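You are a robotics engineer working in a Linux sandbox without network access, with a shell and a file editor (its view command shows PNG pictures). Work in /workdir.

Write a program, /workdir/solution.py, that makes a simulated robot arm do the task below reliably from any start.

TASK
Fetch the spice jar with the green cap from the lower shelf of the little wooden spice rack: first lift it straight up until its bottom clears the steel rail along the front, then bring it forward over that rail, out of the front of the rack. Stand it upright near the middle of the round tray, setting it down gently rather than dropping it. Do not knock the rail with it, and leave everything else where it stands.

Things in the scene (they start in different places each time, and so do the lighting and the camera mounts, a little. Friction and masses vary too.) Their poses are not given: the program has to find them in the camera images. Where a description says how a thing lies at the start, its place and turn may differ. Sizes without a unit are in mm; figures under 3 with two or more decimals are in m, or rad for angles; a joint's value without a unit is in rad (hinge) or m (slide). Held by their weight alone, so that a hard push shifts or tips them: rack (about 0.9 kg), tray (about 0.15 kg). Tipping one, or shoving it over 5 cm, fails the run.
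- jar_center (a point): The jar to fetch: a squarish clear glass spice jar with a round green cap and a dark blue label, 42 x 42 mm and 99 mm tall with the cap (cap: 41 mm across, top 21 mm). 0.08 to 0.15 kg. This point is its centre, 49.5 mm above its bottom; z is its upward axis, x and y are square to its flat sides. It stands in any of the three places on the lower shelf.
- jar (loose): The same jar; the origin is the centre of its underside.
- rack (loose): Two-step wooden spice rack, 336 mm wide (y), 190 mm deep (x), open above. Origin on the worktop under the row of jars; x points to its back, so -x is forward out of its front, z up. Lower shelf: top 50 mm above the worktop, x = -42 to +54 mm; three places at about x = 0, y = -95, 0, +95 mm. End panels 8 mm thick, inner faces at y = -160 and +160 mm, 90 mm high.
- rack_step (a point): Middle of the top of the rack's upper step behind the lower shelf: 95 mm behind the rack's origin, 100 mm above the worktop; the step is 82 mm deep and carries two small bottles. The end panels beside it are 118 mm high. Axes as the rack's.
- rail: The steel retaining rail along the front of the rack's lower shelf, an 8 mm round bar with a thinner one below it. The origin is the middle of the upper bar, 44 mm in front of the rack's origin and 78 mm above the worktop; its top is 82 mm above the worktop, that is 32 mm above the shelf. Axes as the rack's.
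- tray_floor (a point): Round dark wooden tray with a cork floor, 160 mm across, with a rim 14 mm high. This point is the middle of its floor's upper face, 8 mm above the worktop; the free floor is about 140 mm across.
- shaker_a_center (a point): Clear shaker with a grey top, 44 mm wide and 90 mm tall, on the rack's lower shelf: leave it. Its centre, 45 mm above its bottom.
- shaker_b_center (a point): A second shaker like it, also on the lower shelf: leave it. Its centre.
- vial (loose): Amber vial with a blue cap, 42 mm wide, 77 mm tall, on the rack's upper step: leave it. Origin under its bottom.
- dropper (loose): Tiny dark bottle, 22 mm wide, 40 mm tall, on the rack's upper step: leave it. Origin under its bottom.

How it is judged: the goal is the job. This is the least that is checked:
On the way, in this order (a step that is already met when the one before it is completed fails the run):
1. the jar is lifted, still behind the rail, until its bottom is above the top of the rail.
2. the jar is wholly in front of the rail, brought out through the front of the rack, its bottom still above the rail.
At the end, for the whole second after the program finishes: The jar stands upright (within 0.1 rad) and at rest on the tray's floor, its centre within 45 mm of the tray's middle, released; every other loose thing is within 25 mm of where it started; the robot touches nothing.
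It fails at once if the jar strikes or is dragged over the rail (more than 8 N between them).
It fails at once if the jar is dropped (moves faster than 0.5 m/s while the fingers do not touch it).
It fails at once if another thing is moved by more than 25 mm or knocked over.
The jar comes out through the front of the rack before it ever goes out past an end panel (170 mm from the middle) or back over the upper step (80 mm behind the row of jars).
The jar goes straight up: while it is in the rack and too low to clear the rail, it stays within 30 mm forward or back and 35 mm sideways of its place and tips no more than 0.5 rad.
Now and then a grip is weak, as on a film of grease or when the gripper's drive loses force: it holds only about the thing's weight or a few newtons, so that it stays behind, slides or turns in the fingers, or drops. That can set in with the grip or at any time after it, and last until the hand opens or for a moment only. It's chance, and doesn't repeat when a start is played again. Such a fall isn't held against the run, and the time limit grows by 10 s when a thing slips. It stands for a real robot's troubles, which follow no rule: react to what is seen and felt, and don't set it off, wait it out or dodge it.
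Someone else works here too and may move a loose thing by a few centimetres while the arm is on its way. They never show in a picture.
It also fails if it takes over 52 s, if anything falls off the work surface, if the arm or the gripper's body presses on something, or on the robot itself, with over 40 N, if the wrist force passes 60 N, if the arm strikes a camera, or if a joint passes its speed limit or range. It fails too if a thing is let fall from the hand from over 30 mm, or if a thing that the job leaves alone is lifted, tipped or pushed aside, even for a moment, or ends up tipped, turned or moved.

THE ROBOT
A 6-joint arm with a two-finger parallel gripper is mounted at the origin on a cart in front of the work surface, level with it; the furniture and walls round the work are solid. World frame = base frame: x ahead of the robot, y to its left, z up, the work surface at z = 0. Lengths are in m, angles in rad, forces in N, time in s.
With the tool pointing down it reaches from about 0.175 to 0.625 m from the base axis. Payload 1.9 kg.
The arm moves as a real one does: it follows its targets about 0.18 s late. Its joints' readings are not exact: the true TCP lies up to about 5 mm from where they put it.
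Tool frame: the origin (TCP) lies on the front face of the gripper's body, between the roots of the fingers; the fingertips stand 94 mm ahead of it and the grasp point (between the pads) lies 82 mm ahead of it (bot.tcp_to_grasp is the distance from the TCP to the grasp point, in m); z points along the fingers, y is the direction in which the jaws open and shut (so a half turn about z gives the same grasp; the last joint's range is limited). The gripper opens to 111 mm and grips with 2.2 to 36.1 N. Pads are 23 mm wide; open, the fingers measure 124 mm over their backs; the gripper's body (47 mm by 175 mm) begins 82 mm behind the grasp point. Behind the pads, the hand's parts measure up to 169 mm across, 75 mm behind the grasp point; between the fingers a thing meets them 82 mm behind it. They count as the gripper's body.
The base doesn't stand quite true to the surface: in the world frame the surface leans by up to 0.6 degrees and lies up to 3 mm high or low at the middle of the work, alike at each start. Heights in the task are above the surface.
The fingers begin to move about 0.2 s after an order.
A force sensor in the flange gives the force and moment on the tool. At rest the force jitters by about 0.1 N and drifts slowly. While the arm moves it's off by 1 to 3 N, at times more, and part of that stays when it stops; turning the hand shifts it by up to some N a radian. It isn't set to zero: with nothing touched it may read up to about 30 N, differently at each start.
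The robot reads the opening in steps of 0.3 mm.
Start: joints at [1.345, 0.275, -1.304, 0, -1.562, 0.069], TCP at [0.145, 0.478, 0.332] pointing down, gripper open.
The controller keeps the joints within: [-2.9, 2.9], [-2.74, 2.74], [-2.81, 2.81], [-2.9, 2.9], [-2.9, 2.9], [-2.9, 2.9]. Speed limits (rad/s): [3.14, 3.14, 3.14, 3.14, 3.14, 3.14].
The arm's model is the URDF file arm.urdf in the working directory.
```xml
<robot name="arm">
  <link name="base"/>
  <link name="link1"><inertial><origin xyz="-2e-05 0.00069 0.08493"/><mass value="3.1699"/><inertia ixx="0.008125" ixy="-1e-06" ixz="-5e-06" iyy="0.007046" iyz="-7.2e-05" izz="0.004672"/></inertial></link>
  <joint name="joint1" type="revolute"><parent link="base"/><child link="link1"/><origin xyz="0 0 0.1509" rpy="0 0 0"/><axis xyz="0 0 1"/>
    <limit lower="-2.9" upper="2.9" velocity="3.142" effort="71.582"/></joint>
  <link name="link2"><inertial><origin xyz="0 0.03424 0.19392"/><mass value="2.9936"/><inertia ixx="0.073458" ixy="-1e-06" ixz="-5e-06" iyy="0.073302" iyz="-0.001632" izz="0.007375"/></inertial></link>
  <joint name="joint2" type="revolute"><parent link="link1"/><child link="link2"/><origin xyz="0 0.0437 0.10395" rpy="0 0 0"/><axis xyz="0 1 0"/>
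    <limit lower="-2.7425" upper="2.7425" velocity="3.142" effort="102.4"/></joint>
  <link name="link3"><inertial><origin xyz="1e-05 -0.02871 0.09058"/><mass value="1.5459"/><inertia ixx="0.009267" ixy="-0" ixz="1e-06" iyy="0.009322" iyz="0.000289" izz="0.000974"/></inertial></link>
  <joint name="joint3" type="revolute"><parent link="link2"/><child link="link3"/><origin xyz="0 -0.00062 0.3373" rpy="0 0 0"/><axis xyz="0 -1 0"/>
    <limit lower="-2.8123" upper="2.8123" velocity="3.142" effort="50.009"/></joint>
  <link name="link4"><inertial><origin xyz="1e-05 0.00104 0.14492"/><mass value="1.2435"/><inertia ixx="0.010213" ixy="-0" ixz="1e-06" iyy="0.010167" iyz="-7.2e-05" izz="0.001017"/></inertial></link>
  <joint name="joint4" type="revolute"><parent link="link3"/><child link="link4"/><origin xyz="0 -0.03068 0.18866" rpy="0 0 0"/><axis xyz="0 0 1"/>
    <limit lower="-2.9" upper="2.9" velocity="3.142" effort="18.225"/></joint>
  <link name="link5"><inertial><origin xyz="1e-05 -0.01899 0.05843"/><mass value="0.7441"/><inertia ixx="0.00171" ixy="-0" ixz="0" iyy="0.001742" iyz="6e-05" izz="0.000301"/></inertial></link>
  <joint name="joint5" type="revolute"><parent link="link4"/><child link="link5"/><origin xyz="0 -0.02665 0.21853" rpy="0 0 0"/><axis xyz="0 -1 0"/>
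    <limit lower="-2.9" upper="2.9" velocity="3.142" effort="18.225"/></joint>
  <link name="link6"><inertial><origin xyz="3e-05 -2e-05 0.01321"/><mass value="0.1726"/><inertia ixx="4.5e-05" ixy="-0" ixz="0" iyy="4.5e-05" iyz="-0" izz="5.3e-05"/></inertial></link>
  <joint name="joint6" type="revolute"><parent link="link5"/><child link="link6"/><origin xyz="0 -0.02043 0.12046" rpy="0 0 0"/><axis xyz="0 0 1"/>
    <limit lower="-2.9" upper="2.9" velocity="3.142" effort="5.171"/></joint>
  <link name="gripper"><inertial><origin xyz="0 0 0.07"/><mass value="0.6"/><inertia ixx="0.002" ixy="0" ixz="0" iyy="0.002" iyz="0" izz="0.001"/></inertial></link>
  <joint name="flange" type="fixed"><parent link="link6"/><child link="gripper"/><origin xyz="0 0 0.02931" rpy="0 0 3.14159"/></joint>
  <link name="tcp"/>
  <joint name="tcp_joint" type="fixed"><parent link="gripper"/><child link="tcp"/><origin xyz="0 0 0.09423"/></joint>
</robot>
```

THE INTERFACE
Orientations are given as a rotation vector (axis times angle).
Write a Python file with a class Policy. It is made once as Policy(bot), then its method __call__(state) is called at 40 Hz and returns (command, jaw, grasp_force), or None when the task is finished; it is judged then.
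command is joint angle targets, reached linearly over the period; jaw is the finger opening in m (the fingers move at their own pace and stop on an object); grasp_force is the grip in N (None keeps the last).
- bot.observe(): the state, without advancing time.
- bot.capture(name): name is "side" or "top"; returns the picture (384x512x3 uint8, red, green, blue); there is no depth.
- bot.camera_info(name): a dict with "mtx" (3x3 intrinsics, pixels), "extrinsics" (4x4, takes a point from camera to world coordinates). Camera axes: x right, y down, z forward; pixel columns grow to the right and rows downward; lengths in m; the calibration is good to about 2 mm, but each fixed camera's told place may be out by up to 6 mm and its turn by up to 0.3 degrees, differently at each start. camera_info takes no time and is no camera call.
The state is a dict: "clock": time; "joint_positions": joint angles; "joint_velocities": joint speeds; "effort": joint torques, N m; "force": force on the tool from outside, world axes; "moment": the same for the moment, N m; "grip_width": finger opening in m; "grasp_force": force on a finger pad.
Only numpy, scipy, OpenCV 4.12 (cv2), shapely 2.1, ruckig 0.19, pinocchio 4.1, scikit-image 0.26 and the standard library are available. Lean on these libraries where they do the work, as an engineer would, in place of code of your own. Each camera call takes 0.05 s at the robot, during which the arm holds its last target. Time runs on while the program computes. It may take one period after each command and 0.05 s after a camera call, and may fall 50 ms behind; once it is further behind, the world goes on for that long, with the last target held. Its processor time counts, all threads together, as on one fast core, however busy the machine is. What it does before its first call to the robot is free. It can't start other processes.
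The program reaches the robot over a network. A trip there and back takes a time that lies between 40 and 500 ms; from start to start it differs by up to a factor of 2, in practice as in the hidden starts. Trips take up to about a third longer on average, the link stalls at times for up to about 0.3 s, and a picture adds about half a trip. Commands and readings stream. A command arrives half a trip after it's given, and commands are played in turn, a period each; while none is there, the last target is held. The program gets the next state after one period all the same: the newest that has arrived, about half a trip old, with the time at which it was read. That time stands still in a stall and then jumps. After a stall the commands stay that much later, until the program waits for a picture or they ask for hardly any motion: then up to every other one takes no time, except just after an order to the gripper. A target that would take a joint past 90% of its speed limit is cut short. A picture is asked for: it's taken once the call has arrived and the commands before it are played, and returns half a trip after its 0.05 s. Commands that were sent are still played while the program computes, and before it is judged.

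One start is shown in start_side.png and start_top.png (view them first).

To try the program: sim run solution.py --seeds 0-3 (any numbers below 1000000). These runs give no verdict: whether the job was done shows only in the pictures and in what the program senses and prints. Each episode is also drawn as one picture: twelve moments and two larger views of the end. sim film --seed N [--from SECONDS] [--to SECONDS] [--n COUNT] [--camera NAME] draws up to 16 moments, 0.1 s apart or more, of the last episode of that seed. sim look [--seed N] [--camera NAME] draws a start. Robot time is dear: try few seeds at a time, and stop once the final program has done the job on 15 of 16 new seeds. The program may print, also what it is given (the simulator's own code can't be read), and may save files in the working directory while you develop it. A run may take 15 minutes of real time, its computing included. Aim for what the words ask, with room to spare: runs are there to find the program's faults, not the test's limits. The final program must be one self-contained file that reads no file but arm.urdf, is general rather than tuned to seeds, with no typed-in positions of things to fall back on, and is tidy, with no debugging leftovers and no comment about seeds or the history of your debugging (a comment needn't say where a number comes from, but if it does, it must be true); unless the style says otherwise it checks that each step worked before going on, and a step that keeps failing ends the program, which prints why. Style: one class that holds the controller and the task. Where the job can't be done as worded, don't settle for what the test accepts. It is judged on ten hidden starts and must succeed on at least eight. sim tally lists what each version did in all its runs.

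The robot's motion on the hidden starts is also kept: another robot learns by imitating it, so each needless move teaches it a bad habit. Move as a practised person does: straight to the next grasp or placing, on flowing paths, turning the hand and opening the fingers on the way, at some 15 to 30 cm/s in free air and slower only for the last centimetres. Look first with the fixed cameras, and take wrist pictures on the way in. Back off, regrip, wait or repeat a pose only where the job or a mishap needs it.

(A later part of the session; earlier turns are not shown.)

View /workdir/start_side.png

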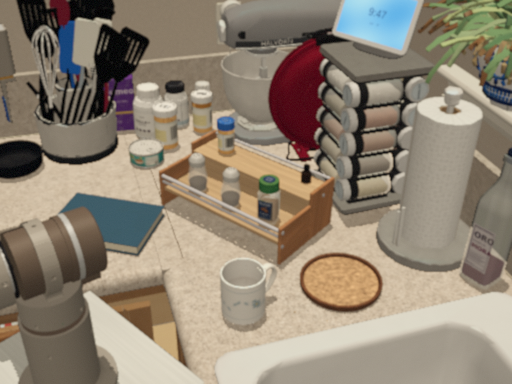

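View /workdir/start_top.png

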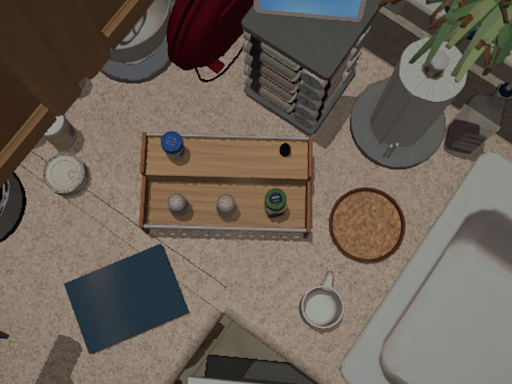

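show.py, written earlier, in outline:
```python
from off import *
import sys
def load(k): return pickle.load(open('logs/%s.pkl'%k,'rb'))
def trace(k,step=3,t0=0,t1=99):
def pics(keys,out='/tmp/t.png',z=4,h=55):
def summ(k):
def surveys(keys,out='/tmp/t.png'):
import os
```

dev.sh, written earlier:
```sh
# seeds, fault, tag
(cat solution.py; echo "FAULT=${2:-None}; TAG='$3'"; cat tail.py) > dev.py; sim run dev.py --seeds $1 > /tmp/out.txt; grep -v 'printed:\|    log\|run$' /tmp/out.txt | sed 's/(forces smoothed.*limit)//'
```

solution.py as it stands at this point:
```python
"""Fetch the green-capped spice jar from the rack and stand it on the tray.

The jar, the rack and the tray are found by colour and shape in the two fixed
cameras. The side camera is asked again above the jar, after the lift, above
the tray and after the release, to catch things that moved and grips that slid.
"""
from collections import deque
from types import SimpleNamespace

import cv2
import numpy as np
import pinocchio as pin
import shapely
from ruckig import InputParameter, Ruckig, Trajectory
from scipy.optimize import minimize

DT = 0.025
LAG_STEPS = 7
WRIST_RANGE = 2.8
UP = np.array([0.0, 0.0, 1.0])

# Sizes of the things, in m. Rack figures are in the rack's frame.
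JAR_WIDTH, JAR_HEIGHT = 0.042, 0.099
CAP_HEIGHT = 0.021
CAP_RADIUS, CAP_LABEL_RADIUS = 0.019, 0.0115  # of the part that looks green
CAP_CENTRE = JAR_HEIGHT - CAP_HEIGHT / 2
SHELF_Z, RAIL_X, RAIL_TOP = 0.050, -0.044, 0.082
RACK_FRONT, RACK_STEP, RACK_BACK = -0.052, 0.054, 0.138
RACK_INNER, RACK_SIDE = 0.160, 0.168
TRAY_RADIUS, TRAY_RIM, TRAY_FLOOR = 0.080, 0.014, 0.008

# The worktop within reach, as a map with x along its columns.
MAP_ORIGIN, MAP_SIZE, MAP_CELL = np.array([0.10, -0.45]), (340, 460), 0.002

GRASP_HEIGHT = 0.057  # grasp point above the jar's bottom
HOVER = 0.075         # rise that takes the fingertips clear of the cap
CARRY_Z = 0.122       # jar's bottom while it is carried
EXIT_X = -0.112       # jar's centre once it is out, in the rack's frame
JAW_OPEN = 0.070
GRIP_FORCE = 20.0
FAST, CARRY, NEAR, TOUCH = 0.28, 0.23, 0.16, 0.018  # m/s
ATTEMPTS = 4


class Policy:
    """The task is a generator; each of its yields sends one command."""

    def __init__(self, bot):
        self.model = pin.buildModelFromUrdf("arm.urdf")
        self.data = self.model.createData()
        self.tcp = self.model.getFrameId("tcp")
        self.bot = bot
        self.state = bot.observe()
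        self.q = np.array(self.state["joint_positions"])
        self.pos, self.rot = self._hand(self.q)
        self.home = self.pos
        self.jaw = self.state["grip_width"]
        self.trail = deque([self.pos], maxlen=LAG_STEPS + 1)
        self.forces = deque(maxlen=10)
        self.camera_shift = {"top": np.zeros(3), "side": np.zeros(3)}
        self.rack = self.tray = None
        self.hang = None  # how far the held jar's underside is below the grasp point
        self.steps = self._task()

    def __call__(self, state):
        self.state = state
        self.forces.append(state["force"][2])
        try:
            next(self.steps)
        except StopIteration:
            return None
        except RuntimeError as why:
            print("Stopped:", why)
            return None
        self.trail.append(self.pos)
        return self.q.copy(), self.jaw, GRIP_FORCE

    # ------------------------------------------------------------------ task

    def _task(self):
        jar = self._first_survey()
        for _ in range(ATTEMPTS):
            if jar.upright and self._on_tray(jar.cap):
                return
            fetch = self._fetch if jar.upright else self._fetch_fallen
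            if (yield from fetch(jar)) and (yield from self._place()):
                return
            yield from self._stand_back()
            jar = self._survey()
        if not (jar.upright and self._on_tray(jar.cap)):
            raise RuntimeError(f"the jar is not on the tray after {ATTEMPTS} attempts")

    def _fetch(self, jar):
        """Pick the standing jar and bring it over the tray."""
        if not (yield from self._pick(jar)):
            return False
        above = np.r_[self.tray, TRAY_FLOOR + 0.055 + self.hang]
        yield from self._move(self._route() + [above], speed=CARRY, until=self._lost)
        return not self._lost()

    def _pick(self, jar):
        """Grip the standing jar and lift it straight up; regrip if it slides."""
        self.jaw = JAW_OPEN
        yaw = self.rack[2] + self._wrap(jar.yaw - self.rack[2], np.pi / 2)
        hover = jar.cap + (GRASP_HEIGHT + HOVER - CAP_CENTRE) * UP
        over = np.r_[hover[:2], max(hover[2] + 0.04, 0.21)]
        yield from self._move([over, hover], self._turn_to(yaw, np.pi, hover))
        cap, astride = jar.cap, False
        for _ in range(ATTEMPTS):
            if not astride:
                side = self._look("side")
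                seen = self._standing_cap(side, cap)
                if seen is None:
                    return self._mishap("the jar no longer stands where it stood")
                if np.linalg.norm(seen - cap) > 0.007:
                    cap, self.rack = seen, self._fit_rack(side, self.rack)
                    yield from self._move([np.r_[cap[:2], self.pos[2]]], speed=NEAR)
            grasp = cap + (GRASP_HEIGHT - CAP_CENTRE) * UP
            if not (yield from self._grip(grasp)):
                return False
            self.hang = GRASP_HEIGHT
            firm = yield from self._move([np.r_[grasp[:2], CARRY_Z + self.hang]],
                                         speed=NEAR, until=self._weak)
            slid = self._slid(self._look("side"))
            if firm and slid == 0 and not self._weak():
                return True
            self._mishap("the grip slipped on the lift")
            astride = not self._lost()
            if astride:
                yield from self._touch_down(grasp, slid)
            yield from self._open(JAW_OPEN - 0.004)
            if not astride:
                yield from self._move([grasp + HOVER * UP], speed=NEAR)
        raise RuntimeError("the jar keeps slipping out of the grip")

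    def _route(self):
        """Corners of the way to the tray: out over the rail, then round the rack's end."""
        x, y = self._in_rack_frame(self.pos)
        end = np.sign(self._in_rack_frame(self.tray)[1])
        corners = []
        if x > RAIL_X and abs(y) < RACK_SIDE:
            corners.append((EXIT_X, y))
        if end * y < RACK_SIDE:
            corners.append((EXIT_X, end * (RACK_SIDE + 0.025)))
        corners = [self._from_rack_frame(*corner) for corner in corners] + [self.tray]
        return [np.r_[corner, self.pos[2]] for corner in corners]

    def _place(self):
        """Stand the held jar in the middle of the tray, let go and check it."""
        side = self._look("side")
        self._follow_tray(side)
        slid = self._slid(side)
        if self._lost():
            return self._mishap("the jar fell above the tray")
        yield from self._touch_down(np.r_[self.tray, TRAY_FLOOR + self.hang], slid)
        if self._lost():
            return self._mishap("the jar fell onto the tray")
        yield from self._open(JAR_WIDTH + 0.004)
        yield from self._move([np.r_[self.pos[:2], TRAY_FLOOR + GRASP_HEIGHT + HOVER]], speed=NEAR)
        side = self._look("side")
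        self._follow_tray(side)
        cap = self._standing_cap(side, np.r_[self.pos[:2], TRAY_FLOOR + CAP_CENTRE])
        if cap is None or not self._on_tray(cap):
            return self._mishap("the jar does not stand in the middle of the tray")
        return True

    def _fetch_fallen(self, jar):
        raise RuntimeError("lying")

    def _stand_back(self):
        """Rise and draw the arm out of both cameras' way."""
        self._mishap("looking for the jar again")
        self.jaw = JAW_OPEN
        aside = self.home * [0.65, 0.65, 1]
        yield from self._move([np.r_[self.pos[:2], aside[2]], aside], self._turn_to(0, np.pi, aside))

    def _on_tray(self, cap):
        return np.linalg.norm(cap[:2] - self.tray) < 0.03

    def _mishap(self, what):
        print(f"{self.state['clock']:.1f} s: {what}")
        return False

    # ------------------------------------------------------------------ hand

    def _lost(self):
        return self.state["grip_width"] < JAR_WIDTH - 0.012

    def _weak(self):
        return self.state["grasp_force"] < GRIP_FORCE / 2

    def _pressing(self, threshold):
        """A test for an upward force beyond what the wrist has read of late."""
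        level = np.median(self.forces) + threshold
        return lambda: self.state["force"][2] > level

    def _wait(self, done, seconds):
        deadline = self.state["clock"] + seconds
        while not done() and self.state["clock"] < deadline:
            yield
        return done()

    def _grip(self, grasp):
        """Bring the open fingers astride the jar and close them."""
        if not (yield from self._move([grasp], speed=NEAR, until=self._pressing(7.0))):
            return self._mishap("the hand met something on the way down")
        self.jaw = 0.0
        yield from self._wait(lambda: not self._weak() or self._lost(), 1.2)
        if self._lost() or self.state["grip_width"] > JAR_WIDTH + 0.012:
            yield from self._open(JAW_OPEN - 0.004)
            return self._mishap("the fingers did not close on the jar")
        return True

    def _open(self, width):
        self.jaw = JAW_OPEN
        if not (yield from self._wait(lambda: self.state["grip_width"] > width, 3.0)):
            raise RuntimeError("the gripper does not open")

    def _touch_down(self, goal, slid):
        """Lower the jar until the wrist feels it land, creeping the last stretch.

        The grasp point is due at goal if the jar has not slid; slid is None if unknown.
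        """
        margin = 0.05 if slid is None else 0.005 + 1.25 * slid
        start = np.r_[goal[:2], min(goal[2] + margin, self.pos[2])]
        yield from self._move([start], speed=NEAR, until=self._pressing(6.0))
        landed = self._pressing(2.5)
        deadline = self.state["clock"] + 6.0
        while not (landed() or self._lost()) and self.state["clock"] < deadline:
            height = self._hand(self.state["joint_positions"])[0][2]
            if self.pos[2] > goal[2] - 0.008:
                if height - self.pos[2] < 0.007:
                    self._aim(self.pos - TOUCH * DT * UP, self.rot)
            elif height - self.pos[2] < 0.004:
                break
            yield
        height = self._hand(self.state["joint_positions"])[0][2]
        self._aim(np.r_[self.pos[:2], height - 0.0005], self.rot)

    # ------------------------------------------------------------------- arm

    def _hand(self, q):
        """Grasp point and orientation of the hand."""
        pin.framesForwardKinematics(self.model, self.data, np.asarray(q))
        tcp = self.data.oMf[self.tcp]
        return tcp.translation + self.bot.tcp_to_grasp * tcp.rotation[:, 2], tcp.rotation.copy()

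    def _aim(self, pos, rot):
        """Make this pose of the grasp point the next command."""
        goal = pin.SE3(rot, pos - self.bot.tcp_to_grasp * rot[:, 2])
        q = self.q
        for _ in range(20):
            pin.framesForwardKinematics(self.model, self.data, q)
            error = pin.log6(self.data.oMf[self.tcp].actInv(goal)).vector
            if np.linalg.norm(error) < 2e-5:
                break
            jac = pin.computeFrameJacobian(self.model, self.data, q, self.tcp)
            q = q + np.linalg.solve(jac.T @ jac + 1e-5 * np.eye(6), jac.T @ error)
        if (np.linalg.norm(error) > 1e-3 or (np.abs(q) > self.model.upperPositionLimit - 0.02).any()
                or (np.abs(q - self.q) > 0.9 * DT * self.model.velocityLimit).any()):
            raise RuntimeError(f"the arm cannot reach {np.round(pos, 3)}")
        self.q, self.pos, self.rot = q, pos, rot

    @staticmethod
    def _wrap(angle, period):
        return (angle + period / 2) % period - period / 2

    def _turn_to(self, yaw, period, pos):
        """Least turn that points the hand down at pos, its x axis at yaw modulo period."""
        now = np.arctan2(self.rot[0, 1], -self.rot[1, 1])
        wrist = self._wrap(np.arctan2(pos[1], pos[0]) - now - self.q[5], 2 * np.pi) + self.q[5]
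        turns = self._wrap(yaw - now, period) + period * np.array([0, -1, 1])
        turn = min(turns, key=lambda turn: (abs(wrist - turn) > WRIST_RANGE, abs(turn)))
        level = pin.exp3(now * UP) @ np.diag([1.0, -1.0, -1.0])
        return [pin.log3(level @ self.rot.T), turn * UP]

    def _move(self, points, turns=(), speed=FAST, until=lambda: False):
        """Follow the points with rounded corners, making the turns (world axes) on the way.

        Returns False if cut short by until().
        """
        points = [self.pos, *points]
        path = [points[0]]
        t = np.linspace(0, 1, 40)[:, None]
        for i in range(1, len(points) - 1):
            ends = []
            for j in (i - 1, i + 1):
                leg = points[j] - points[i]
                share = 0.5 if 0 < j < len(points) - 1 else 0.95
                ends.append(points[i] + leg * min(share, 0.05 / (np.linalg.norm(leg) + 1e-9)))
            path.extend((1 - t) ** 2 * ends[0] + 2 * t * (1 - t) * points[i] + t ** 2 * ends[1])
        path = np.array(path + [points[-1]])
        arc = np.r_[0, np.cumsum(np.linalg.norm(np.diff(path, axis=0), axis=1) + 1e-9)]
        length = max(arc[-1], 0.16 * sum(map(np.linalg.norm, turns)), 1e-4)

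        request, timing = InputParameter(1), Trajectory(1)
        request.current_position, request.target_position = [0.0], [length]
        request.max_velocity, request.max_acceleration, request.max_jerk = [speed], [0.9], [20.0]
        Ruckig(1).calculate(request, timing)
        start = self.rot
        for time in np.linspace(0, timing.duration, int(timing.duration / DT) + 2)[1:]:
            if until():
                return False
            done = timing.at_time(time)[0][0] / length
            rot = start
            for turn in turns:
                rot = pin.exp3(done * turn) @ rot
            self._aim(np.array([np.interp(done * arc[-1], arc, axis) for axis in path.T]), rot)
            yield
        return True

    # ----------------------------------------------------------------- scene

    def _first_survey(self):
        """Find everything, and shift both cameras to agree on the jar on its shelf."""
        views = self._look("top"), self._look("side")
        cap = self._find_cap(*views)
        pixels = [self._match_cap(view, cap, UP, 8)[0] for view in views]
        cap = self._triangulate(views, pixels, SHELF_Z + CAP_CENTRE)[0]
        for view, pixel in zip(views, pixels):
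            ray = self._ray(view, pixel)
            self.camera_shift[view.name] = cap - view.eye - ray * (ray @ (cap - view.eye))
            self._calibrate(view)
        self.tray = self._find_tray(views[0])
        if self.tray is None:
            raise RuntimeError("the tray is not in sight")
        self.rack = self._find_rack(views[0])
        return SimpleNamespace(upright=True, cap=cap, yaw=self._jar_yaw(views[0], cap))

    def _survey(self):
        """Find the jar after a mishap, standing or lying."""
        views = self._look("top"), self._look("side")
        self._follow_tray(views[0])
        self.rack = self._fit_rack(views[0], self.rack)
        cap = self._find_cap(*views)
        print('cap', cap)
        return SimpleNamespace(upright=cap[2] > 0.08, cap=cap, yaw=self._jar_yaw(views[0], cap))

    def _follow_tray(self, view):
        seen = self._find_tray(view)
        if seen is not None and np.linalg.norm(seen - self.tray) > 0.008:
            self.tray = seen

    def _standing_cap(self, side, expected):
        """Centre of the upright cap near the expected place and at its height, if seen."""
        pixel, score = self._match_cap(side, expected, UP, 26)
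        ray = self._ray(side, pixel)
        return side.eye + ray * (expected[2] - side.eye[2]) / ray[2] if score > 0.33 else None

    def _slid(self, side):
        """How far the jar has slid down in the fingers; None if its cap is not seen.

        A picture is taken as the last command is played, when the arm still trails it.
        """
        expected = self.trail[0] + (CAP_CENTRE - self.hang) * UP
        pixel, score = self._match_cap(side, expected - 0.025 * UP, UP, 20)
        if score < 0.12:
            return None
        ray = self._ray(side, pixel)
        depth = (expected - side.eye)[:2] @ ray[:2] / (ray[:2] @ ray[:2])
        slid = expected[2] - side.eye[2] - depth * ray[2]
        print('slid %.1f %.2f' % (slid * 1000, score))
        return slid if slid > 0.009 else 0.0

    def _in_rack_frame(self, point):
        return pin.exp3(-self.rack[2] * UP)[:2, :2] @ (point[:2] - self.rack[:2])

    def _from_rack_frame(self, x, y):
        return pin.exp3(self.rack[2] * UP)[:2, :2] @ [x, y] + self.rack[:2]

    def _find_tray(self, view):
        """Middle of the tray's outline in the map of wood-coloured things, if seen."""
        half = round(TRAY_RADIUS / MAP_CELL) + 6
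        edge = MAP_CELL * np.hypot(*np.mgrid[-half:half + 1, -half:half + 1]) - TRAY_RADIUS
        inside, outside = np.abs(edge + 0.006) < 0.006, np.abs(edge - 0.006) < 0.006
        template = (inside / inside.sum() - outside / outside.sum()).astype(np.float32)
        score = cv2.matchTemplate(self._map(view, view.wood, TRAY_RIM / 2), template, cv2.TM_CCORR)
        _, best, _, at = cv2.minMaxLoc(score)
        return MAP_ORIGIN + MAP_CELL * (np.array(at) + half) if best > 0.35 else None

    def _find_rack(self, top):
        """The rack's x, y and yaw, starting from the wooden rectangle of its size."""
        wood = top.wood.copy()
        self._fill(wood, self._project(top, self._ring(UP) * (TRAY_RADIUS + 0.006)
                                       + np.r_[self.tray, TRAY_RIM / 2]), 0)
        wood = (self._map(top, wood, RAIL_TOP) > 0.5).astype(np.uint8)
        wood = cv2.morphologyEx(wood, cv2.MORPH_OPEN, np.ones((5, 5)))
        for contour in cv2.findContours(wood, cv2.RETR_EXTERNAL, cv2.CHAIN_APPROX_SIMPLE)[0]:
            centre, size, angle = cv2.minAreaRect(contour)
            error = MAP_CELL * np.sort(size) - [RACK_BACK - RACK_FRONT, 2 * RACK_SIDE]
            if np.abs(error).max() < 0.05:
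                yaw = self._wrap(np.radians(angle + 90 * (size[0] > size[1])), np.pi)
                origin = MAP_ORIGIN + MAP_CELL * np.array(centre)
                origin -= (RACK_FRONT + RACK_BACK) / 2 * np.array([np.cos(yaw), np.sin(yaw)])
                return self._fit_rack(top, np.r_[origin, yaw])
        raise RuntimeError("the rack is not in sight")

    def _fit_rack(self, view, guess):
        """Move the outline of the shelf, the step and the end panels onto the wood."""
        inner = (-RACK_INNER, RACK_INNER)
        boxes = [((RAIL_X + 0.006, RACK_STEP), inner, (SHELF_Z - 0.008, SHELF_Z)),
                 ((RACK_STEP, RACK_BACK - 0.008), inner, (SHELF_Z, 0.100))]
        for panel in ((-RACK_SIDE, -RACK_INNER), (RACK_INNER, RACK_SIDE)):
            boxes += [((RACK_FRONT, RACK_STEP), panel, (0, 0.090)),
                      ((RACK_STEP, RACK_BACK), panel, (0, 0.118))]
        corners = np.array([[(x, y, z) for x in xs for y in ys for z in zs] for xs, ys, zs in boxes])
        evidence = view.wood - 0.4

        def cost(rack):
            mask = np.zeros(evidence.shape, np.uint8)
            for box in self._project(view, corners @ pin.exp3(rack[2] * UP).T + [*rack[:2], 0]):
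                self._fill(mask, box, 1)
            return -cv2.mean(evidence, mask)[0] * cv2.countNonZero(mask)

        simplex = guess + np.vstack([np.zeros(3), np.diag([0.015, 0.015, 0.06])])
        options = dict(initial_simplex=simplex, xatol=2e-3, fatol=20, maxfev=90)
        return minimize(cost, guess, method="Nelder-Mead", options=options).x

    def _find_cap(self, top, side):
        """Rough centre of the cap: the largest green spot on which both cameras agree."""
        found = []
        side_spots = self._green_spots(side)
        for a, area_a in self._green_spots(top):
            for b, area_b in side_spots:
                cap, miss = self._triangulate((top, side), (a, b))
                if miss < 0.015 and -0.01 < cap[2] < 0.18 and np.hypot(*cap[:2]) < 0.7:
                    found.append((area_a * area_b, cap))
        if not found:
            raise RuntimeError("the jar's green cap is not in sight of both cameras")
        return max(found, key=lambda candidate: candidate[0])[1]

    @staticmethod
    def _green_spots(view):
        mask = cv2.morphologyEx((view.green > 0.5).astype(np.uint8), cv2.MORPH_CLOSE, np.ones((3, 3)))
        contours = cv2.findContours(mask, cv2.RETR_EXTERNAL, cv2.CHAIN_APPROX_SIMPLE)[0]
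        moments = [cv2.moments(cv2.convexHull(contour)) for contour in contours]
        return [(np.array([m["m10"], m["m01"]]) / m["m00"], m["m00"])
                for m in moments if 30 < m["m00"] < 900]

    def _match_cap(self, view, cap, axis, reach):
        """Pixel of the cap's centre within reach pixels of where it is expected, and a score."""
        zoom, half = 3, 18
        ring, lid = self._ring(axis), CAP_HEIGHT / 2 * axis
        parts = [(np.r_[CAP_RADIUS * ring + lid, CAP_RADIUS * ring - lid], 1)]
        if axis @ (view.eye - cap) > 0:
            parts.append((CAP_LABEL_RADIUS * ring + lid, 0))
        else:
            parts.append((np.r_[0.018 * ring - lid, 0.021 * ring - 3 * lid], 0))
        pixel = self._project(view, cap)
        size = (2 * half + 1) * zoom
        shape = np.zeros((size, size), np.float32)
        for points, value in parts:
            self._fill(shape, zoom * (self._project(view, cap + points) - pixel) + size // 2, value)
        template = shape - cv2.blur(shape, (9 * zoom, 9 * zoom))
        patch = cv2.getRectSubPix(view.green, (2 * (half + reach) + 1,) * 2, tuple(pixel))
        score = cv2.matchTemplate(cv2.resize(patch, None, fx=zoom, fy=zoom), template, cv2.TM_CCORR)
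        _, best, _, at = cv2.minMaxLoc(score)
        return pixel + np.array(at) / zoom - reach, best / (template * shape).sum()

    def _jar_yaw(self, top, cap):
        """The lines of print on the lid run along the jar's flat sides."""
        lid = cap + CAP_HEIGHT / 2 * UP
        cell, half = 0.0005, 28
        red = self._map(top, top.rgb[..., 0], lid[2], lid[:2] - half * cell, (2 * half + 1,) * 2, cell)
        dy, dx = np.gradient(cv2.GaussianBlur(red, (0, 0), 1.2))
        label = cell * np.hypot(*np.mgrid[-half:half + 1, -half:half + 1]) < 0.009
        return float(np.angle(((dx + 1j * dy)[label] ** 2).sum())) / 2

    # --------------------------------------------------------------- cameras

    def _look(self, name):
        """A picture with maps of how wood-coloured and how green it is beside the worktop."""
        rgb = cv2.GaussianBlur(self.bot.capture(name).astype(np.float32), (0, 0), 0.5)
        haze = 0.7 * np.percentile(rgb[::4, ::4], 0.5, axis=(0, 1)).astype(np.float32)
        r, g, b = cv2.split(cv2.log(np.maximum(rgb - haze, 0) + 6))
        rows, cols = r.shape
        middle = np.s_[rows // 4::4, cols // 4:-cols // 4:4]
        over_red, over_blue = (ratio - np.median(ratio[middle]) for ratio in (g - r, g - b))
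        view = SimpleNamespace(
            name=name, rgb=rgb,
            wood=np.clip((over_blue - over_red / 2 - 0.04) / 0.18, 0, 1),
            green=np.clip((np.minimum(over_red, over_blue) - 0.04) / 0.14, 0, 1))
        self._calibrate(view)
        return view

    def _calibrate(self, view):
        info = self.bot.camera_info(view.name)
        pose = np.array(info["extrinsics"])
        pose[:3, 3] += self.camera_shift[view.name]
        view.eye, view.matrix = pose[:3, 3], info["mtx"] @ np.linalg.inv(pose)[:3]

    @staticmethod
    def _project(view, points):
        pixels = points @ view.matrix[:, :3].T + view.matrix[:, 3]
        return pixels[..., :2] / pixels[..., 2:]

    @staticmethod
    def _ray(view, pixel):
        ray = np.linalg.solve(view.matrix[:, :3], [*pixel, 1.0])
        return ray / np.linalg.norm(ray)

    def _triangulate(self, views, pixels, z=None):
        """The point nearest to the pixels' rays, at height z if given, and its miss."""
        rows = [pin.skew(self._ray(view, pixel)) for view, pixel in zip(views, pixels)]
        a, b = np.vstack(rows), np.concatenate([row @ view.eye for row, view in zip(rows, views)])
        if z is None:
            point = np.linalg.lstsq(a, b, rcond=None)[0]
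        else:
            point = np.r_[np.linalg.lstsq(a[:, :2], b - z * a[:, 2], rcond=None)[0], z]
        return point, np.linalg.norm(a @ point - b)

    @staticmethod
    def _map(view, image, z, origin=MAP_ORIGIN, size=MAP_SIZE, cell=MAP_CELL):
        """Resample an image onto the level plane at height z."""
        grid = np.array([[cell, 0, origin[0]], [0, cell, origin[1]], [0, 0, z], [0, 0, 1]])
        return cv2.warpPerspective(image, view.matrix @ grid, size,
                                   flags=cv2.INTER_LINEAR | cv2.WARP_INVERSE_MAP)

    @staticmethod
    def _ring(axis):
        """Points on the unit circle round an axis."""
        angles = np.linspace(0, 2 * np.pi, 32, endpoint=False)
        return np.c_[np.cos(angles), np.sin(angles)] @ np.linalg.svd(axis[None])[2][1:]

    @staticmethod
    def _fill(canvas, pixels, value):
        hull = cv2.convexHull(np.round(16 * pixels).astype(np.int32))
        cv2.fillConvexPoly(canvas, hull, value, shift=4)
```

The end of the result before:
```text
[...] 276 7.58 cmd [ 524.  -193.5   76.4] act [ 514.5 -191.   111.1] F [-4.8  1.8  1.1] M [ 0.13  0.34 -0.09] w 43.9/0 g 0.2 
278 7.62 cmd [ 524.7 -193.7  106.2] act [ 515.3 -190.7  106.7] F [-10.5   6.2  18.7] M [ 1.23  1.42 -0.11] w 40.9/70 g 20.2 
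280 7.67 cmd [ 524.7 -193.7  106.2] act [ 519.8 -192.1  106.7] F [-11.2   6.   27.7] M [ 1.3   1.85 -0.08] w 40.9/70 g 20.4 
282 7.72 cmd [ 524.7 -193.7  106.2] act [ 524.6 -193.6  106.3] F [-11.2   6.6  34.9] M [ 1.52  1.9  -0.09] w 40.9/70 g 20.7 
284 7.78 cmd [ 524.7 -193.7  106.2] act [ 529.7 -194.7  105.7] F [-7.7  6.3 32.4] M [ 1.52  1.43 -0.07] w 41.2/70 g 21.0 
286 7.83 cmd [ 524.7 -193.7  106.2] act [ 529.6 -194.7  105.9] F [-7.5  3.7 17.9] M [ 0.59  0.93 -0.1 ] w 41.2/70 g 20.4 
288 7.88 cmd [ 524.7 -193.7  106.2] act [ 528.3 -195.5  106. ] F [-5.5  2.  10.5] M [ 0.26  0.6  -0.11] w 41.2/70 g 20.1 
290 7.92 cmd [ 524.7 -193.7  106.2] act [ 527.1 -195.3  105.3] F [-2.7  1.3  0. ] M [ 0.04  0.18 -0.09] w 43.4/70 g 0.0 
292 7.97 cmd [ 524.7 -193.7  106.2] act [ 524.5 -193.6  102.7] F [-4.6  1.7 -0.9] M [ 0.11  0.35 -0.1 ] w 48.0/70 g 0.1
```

```bash
cd /workdir; python3 - <<'E'
s=open('solution.py').read()
def rep(a,b,n=1):
    global s
    assert s.count(a)>=1,a
    s=s.replace(a,b)
def between(a,b,new):
    global s
    i=s.index(a); j=s.index(b,i); s=s[:i]+new+s[j:]
rep("WRIST_RANGE = 2.8","WRIST_RANGE = 2.7")
rep("TRAY_RADIUS, TRAY_RIM","PLACES_Y, SHAKER_TOP, VIAL_TOP = (-0.095, 0.0, 0.095), 0.140, 0.177\nFRONT_PANEL_TOP, BACK_PANEL_TOP = 0.090, 0.118\nTRAY_RADIUS, TRAY_RIM")
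rep("(0, 0.090))","(0, FRONT_PANEL_TOP))"); rep("(0, 0.118))","(0, BACK_PANEL_TOP))")
rep("JAW_OPEN = 0.070","TRAVEL_Z = 0.215      # grasp point while the empty hand passes over the rack\nJAW_OPEN, JAW_SHUT = 0.070, 0.020")
rep("self.rack = self.tray = None","self.rack = self.tray = self.first_views = self.first_place = None")
between("    def _task(self):","    def _route(self):",'''    def _task(self):
        jar = self._first_survey()
        for _ in range(ATTEMPTS):
            fetch = self._fetch if jar.upright else self._fetch_fallen
            if (yield from fetch(jar)):
                return
            yield from self._stand_back()
            jar = self._survey()
            if jar.upright and self._on_tray(jar.cap):
                return
        raise RuntimeError(f"the jar is not on the tray after {ATTEMPTS} attempts")

    def _fetch(self, jar):
        """Pick the standing jar, carry it to the tray and stand it there."""
        if not (yield from self._pick(jar)) or not (yield from self._carry()):
            return False
        side = self._look("side")
        self._follow_tray(side)
        return (yield from self._place(self._slid(side)))

    def _pick(self, jar):
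        """Grip the standing jar and lift it straight up; regrip if the grip is weak."""
        yaw = self.rack[2] + self._wrap(jar.yaw - self.rack[2], np.pi / 2)
        grasp = jar.cap + (GRASP_HEIGHT - CAP_CENTRE) * UP
        yield from self._approach(grasp + HOVER * UP, yaw)
        astride = False
        for attempt in range(ATTEMPTS):
            if not astride:
                side = self._look("side")
                expected = grasp + (CAP_CENTRE - GRASP_HEIGHT) * UP
                cap = self._standing_cap(side, expected, 8 if attempt else 26)
                if cap is None:
                    return self._mishap("the jar no longer stands where it stood")
                if np.linalg.norm(cap - expected) > 0.007:
                    grasp = grasp + cap - expected
                    self.rack = self._fit_rack(side, self.rack)
                    yield from self._move([grasp + HOVER * UP], speed=NEAR)
            if not (yield from self._move([grasp], speed=NEAR, until=self._pressing(7.0))):
                self._relax()
                return self._mishap("the hand met something on the way down")
            if not (yield from self._close(GRASP_HEIGHT)):
                return False
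            firm = yield from self._lift(until=self._weak)
            slid = self._slid(self._look("side"))
            if firm and slid == 0 and not self._weak():
                return True
            self._mishap("the grip is weak: taking the jar again")
            astride = slid is not None and slid < 0.04 and not self._lost()
            if not self._lost():
                yield from self._touch_down(grasp, slid)
            yield from self._open(JAW_OPEN - 0.008)
            if not astride:
                yield from self._move([grasp + HOVER * UP], speed=NEAR)
        raise RuntimeError("the jar keeps slipping in the grip")

    def _approach(self, hover, yaw):
        self.jaw = JAW_OPEN
        over = np.r_[hover[:2], max(hover[2] + 0.04, TRAVEL_Z)]
        yield from self._move([over, hover], self._turn_to(yaw, np.pi, hover))

    def _lift(self, until):
        return (yield from self._move([np.r_[self.pos[:2], CARRY_Z + self.hang]], speed=NEAR, until=until))

    def _carry(self, turns=()):
        """Bring the lifted jar over the tray, high enough for one that has slid."""
        above = np.r_[self.tray, TRAY_FLOOR + 0.055 + self.hang]
        yield from self._move(self._route() + [above], turns, CARRY, until=self._lost)
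        return not self._lost() or self._mishap("the jar fell on the way")

''')
between("    def _place(self):","    def _on_tray(self",'''    def _place(self, slid):
        """Stand the held jar in the middle of the tray, let go and check it."""
        if not (yield from self._set_on_tray(slid, JAR_WIDTH + 0.004)):
            return False
        clear = np.r_[self.pos[:2], TRAY_FLOOR + GRASP_HEIGHT + HOVER]
        yield from self._move([clear], self._turn_to(self._yaw(), np.pi, clear), NEAR)
        side = self._look("side")
        self._follow_tray(side)
        cap = self._standing_cap(side, np.r_[self.pos[:2], TRAY_FLOOR + CAP_CENTRE], 10)
        if cap is None or not self._on_tray(cap):
            return self._mishap("the jar does not stand in the middle of the tray")
        return True

    def _set_on_tray(self, slid, opening):
        if not self._lost():
            yield from self._touch_down(np.r_[self.tray, TRAY_FLOOR + self.hang], slid)
        if self._lost():
            return self._mishap("the jar fell onto the tray")
        yield from self._open(opening)
        return True

    def _fetch_fallen(self, jar):
        """Lay the fallen jar on the tray, with its cap towards the hand that will right it."""
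        grasp, shift = self._fallen_grasp(jar)
        yield from self._approach(grasp + 0.06 * UP, jar.yaw)
        yield from self._touch_down(grasp + PRESS_DEPTH * UP, 0.0)
        if not (yield from self._close(self.pos[2] - jar.cap[2] + JAR_WIDTH / 2)):
            return False
        if not (yield from self._lift(until=self._lost)):
            return self._mishap("the jar slipped out on the lift")
        rack_side = -np.sign(self._in_rack_frame(self.tray)[1])
        heading = np.arctan2(self.tray[1], self.tray[0]) + 0.9 * rack_side
        yaw = heading + np.pi + self._yaw() - jar.yaw
        if not (yield from self._carry(self._turn_to(yaw, 2 * np.pi, self.tray))):
            return False
        self._follow_tray(self._look("side"))
        if not (yield from self._set_on_tray(0.008, JAW_OPEN - 0.008)):
            return False
        return (yield from self._right(self._direction(heading), shift))

    def _right(self, heading, shift):
        """Retake the lying jar with the hand slanted by 45 degrees; half a roll stands it up."""
        middle = np.r_[self.pos[:2], TRAY_FLOOR + JAR_WIDTH / 2 + 0.005] + shift * heading
        yield from self._move([middle], [np.pi / 4 * np.cross(heading, UP)], NEAR)
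        if not (yield from self._close(JAR_HEIGHT / 2)):
            return False
        above = np.r_[self.tray, 0.125]
        roll = -np.sign(self.q[5]) * np.pi * self.rot[:, 2]
        yield from self._move([above], speed=NEAR, until=self._lost)
        yield from self._move([above], [roll], until=self._lost)
        return (yield from self._place(0.004))

    def _fallen_grasp(self, jar):
        """A grasp point along the lying jar that keeps the hand off the rack and its things.

        Returns it with its distance from the jar's middle towards the cap.
        """
        obstacles = [(shapely.box(RACK_FRONT + 0.004, -RACK_INNER - 0.004, RACK_BACK, RACK_INNER + 0.004)
                      .exterior.buffer(0.004), FRONT_PANEL_TOP),
                     (shapely.box(RACK_STEP, -RACK_SIDE, RACK_BACK, RACK_SIDE), BACK_PANEL_TOP),
                     (shapely.box(RACK_STEP + 0.015, -RACK_INNER, RACK_BACK, RACK_INNER), VIAL_TOP)]
        obstacles += [(shapely.Point(0, y).buffer(0.03), SHAKER_TOP)
                      for y in PLACES_Y if abs(y - self.first_place[1]) > 0.045]
        axis = self._direction(jar.yaw)
        across = np.cross(UP, axis)
        fingers, body = (0.012, JAW_OPEN / 2 + 0.007, -0.012), (0.024, 0.088, 0.075)
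        options = []
        for shift in np.linspace(-0.025, 0.025, 11):
            grasp = jar.cap + (shift + JAR_HEIGHT / 2 - CAP_CENTRE) * axis + 0.003 * UP
            room = 0.012
            for along, wide, underside in (fingers, body):
                part = shapely.Polygon([self._in_rack_frame(grasp + i * along * axis + j * wide * across)
                                        for i, j in ((1, 1), (1, -1), (-1, -1), (-1, 1))])
                room = min([room] + [part.distance(shape) for shape, top in obstacles
                                     if top > grasp[2] + underside])
            if room > 0:
                options.append((room - 0.2 * abs(shift), shift, grasp))
        if not options:
            raise RuntimeError("the fallen jar lies too near the rack for the hand to take it")
        _, shift, grasp = max(options, key=lambda option: option[0])
        return grasp, shift

    def _stand_back(self):
        """Rise and draw the arm out of both cameras' way."""
        self.jaw = JAW_OPEN
        aside = self.home * [0.65, 0.65, 1]
        yield from self._move([np.r_[self.pos[:2], aside[2]], aside], self._turn_to(0, np.pi, aside))

''')
rep("GRIP_FORCE = 20.0","PRESS_DEPTH = 0.008   # how far past the expected height a landing is felt for\nGRIP_FORCE = 20.0")
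rep("< GRIP_FORCE / 2","< 0.85 * GRIP_FORCE")
between("    def _grip(self","    def _open(self",'''    def _close(self, hang):
        self.jaw, self.hang = JAW_SHUT, hang
        yield from self._wait(lambda: not self._weak() or self._lost(), 1.2)
        if self._lost() or self.state["grip_width"] > JAR_WIDTH + 0.012:
            yield from self._open(JAW_OPEN - 0.008)
            return self._mishap("the fingers did not close on the jar")
        return True

''')
between("    def _touch_down(self","    # ------------------------------------------------------------------- arm",'''    def _touch_down(self, goal, slid):
        """Go down until the wrist feels a landing, creeping the last stretch.

        It is due at goal unless the jar has slid; slid is None if that is not known.
        """
        margin = 0.05 if slid is None else 0.004 + 1.25 * slid
        start = np.r_[goal[:2], min(goal[2] + margin, self.pos[2])]
        halfway = np.r_[goal[:2], (start[2] + self.pos[2]) / 2]
        yield from self._move([halfway, start], speed=NEAR, until=self._pressing(6.0))
        landed = self._pressing(2.5)
        deadline = self.state["clock"] + 6.0
        while not (landed() or self._lost()) and self.state["clock"] < deadline:
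            lead = self._height() - self.pos[2]
            if self.pos[2] > goal[2] - PRESS_DEPTH:
                if lead < 0.007:
                    self._aim(self.pos - TOUCH * DT * UP, self.rot)
            elif lead < 0.003:
                break
            yield
        self._relax()

    def _height(self):
        return self._hand(self.state["joint_positions"])[0][2]

    def _relax(self):
        """Stop pressing down: aim at the height that the hand has reached."""
        self._aim(np.r_[self.pos[:2], self._height() - 0.0005], self.rot)

''')
rep('''        if (np.linalg.norm(error) > 1e-3 or (np.abs(q) > self.model.upperPositionLimit - 0.02).any()
                or (np.abs(q - self.q) > 0.9 * DT * self.model.velocityLimit).any()):''','''        if (np.linalg.norm(error) > 1e-3 or np.abs(q - self.q).max() > 0.3
                or (np.abs(q) > self.model.upperPositionLimit - 0.02).any()):''')
rep('''    def _turn_to(''','''    @staticmethod
    def _direction(yaw):
        return np.array([np.cos(yaw), np.sin(yaw), 0.0])

    def _yaw(self):
        return np.arctan2(self.rot[0, 1], -self.rot[1, 1])

    def _turn_to(''')
rep("now = np.arctan2(self.rot[0, 1], -self.rot[1, 1])","now = self._yaw()")
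rep("np.array([np.cos(yaw), np.sin(yaw)])","self._direction(yaw)[:2]")
rep('''        self.rack = self._find_rack(views[0])
''','''        self.rack = self._find_rack(views[0])
        self.first_views, self.first_place = views, self._in_rack_frame(cap)
''')
between("        print('cap', cap)","    def _follow_tray",'''        if self._match_cap(views[0], cap, UP, 4)[1] > 0.45:
            cap = self._triangulate(views, [self._match_cap(view, cap, UP, 4)[0] for view in views])[0]
            return SimpleNamespace(upright=True, cap=cap, yaw=self._jar_yaw(views[0], cap))
        return self._lying_jar(views, cap)

    def _lying_jar(self, views, cap):
        """The cap's shape gives the jar's axis; its body is where the pictures have changed."""
        changes = []
        for view, first in zip(views, self.first_views):
            ratio = np.log((view.rgb + 10) / (first.rgb + 10))
            ratio -= np.median(ratio[::4, ::4], axis=(0, 1))
            shade = cv2.blur(ratio.mean(axis=2), (7, 7))
            changes.append(np.clip(np.abs(ratio - shade[..., None]).sum(axis=2) / 0.12, 0, 1))
        options = []
        for yaw in np.linspace(-np.pi, np.pi, 36, endpoint=False):
            axis = self._direction(yaw)
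            pixels, scores = zip(*(self._match_cap(view, cap, axis, 3) for view in views))
            ring = JAR_WIDTH / 2 * self._ring(axis)
            body = cap + np.r_[ring - CAP_HEIGHT * axis, ring - CAP_CENTRE * axis]
            changed = 0.0
            for view, change in zip(views, changes):
                mask = np.zeros(change.shape, np.uint8)
                self._fill(mask, self._project(view, body), 1)
                changed += cv2.mean(change, mask)[0]
            options.append((sum(scores) + 0.5 * changed, sum(scores), yaw, pixels))
        _, score, yaw, pixels = max(options, key=lambda option: option[0])
        if score < 0.8:
            raise RuntimeError("the jar neither stands nor lies flat in plain sight")
        print('lying', cap, yaw, score)
        return SimpleNamespace(upright=False, cap=self._triangulate(views, pixels)[0], yaw=yaw)

''')
rep("seen is not None and np.linalg.norm(seen - self.tray) > 0.008","seen is not None and 0.008 < np.linalg.norm(seen - self.tray) < 0.1")
rep("def _standing_cap(self, side, expected):","def _standing_cap(self, side, expected, reach):")
rep("self._match_cap(side, expected, UP, 26)","self._match_cap(side, expected, UP, reach)")
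rep("if score < 0.12:","if score < 0.17:")
rep('''        haze = 0.7''','''        self.state = self.bot.observe()
        haze = 0.7''')
open('solution.py','w').write(s)
E
cat > dry.py <<'E'
# kinematic dry run of the fallen-jar recovery for many poses
from show import *
import io,contextlib,collections
pc=load('a217785')['pics']; d={'top':pc[0]['img'],'side':pc[1]['img'],'top_info':pc[0]['info'],'side_info':pc[1]['info']}
rng=np.random.default_rng(0); res=collections.Counter(); mx=np.zeros(6); vm=np.zeros(6); T=[]; q5=9
for n in range(150):
    p=Policy(Bot(d)); p._first_survey(); p._follow_tray=lambda v:None
    p.tray=np.array([rng.uniform(.46,.57),rng.uniform(-.22,-.13)])
    v=p._look('side'); p._look=lambda n:v; p._standing_cap=lambda s,e,r:e
    jar=SimpleNamespace(upright=False,cap=np.array([rng.uniform(.3,.55),rng.uniform(-.28,.25),.021]),yaw=rng.uniform(-3.14,3.14))
    x,y=p._in_rack_frame(jar.cap)
    if x>-.08 and abs(y)<.19: continue
    def g():
        yield from p._stand_back()
        r=yield from p._fetch_fallen(jar); print('ret',r)
    p.steps=g(); st=dict(p.state); k=0; out=io.StringIO(); ax=None
    with contextlib.redirect_stdout(out):
        while True:
            r=p(st)
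            if r is None: break
            vm=np.maximum(vm,np.abs(r[0]-st['joint_positions'])/DT); mx=np.maximum(mx,np.abs(r[0])); q5=min(q5,abs(r[0][4]))
            hold=r[1]<.03
            if ax is None: ax=p._direction(jar.yaw); R=None
            if hold:
                if R is not None: ax=p.rot@R.T@ax
                R=p.rot
            else: R=None
            k+=1; st=dict(st,joint_positions=r[0],clock=k*DT,grip_width=max(r[1],.041),grasp_force=20*hold)
    res[(out.getvalue().strip()[:60],round(float(ax[2]),2))]+=1; T.append(k*DT)
print(res,mx,vm,q5,max(T))
E
python3 dry.py
```

```text
Counter({('ret True', 1.0): 98, ('Stopped: the fallen jar lies too near the rack for the hand ', 0.0): 1}) [1.3825 0.7983 2.3341 1.0339 1.6816 2.3125] [1.445  0.8591 1.164  1.5526 1.0526 1.9841] 0.8229212841406939 18.275000000000002
```

```bash
cd /workdir; sh dev.sh 13 "('drop',1.8,.35)" b;  sh dev.sh 14 "('drop',2.4,.35)" b; sh dev.sh 15 "('drop',2.3,.35)" b
```

```text
seed 13: ran (10.07 s, 0.12 s of it while the program computed)
  peaks : {'wrist_N': 1.99, 'joint_speed': 0.37}
    key b241767
    slid 1.9 0.60
    6.0 s: the jar fell on the way
    lying [ 0.45803986 -0.05202315  0.03312227] -1.0471975511965979 1.374539
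    Stopped: the fallen jar lies too near the rack for the hand to take it
seed 13 drawn, picture: /workdir/pics/film_23_13.png
seed 14: ran (28.63 s, 0.14 s of it while the program computed)
  peaks : {'wrist_N': 6.93, 'joint_speed': 0.55}
    key b217785
    slid 0.5 0.59
    6.7 s: the jar fell on the way
    lying [ 0.53501739 -0.14108054  0.02637403] -0.6981317007977319 1.4722049
seed 14 drawn, picture: /workdir/pics/film_24_14.png
seed 15: ran (29.43 s, 0.15 s of it while the program computed)
  peaks : {'wrist_N': 5.26, 'joint_speed': 0.55}
    key b221551
    slid 2.0 0.39
    7.3 s: the jar fell onto the tray
    lying [ 0.53356133 -0.2420771   0.03889138] -1.0471975511965979 1.4146929
seed 15 drawn, picture: /workdir/pics/film_25_15.png
```

```bash
cd /workdir; sim film --seed 15 --from 11 --to 28 --n 16
```

View /workdir/pics/film_24_14.png

```text
picture: /workdir/pics/part_0_15.png
```

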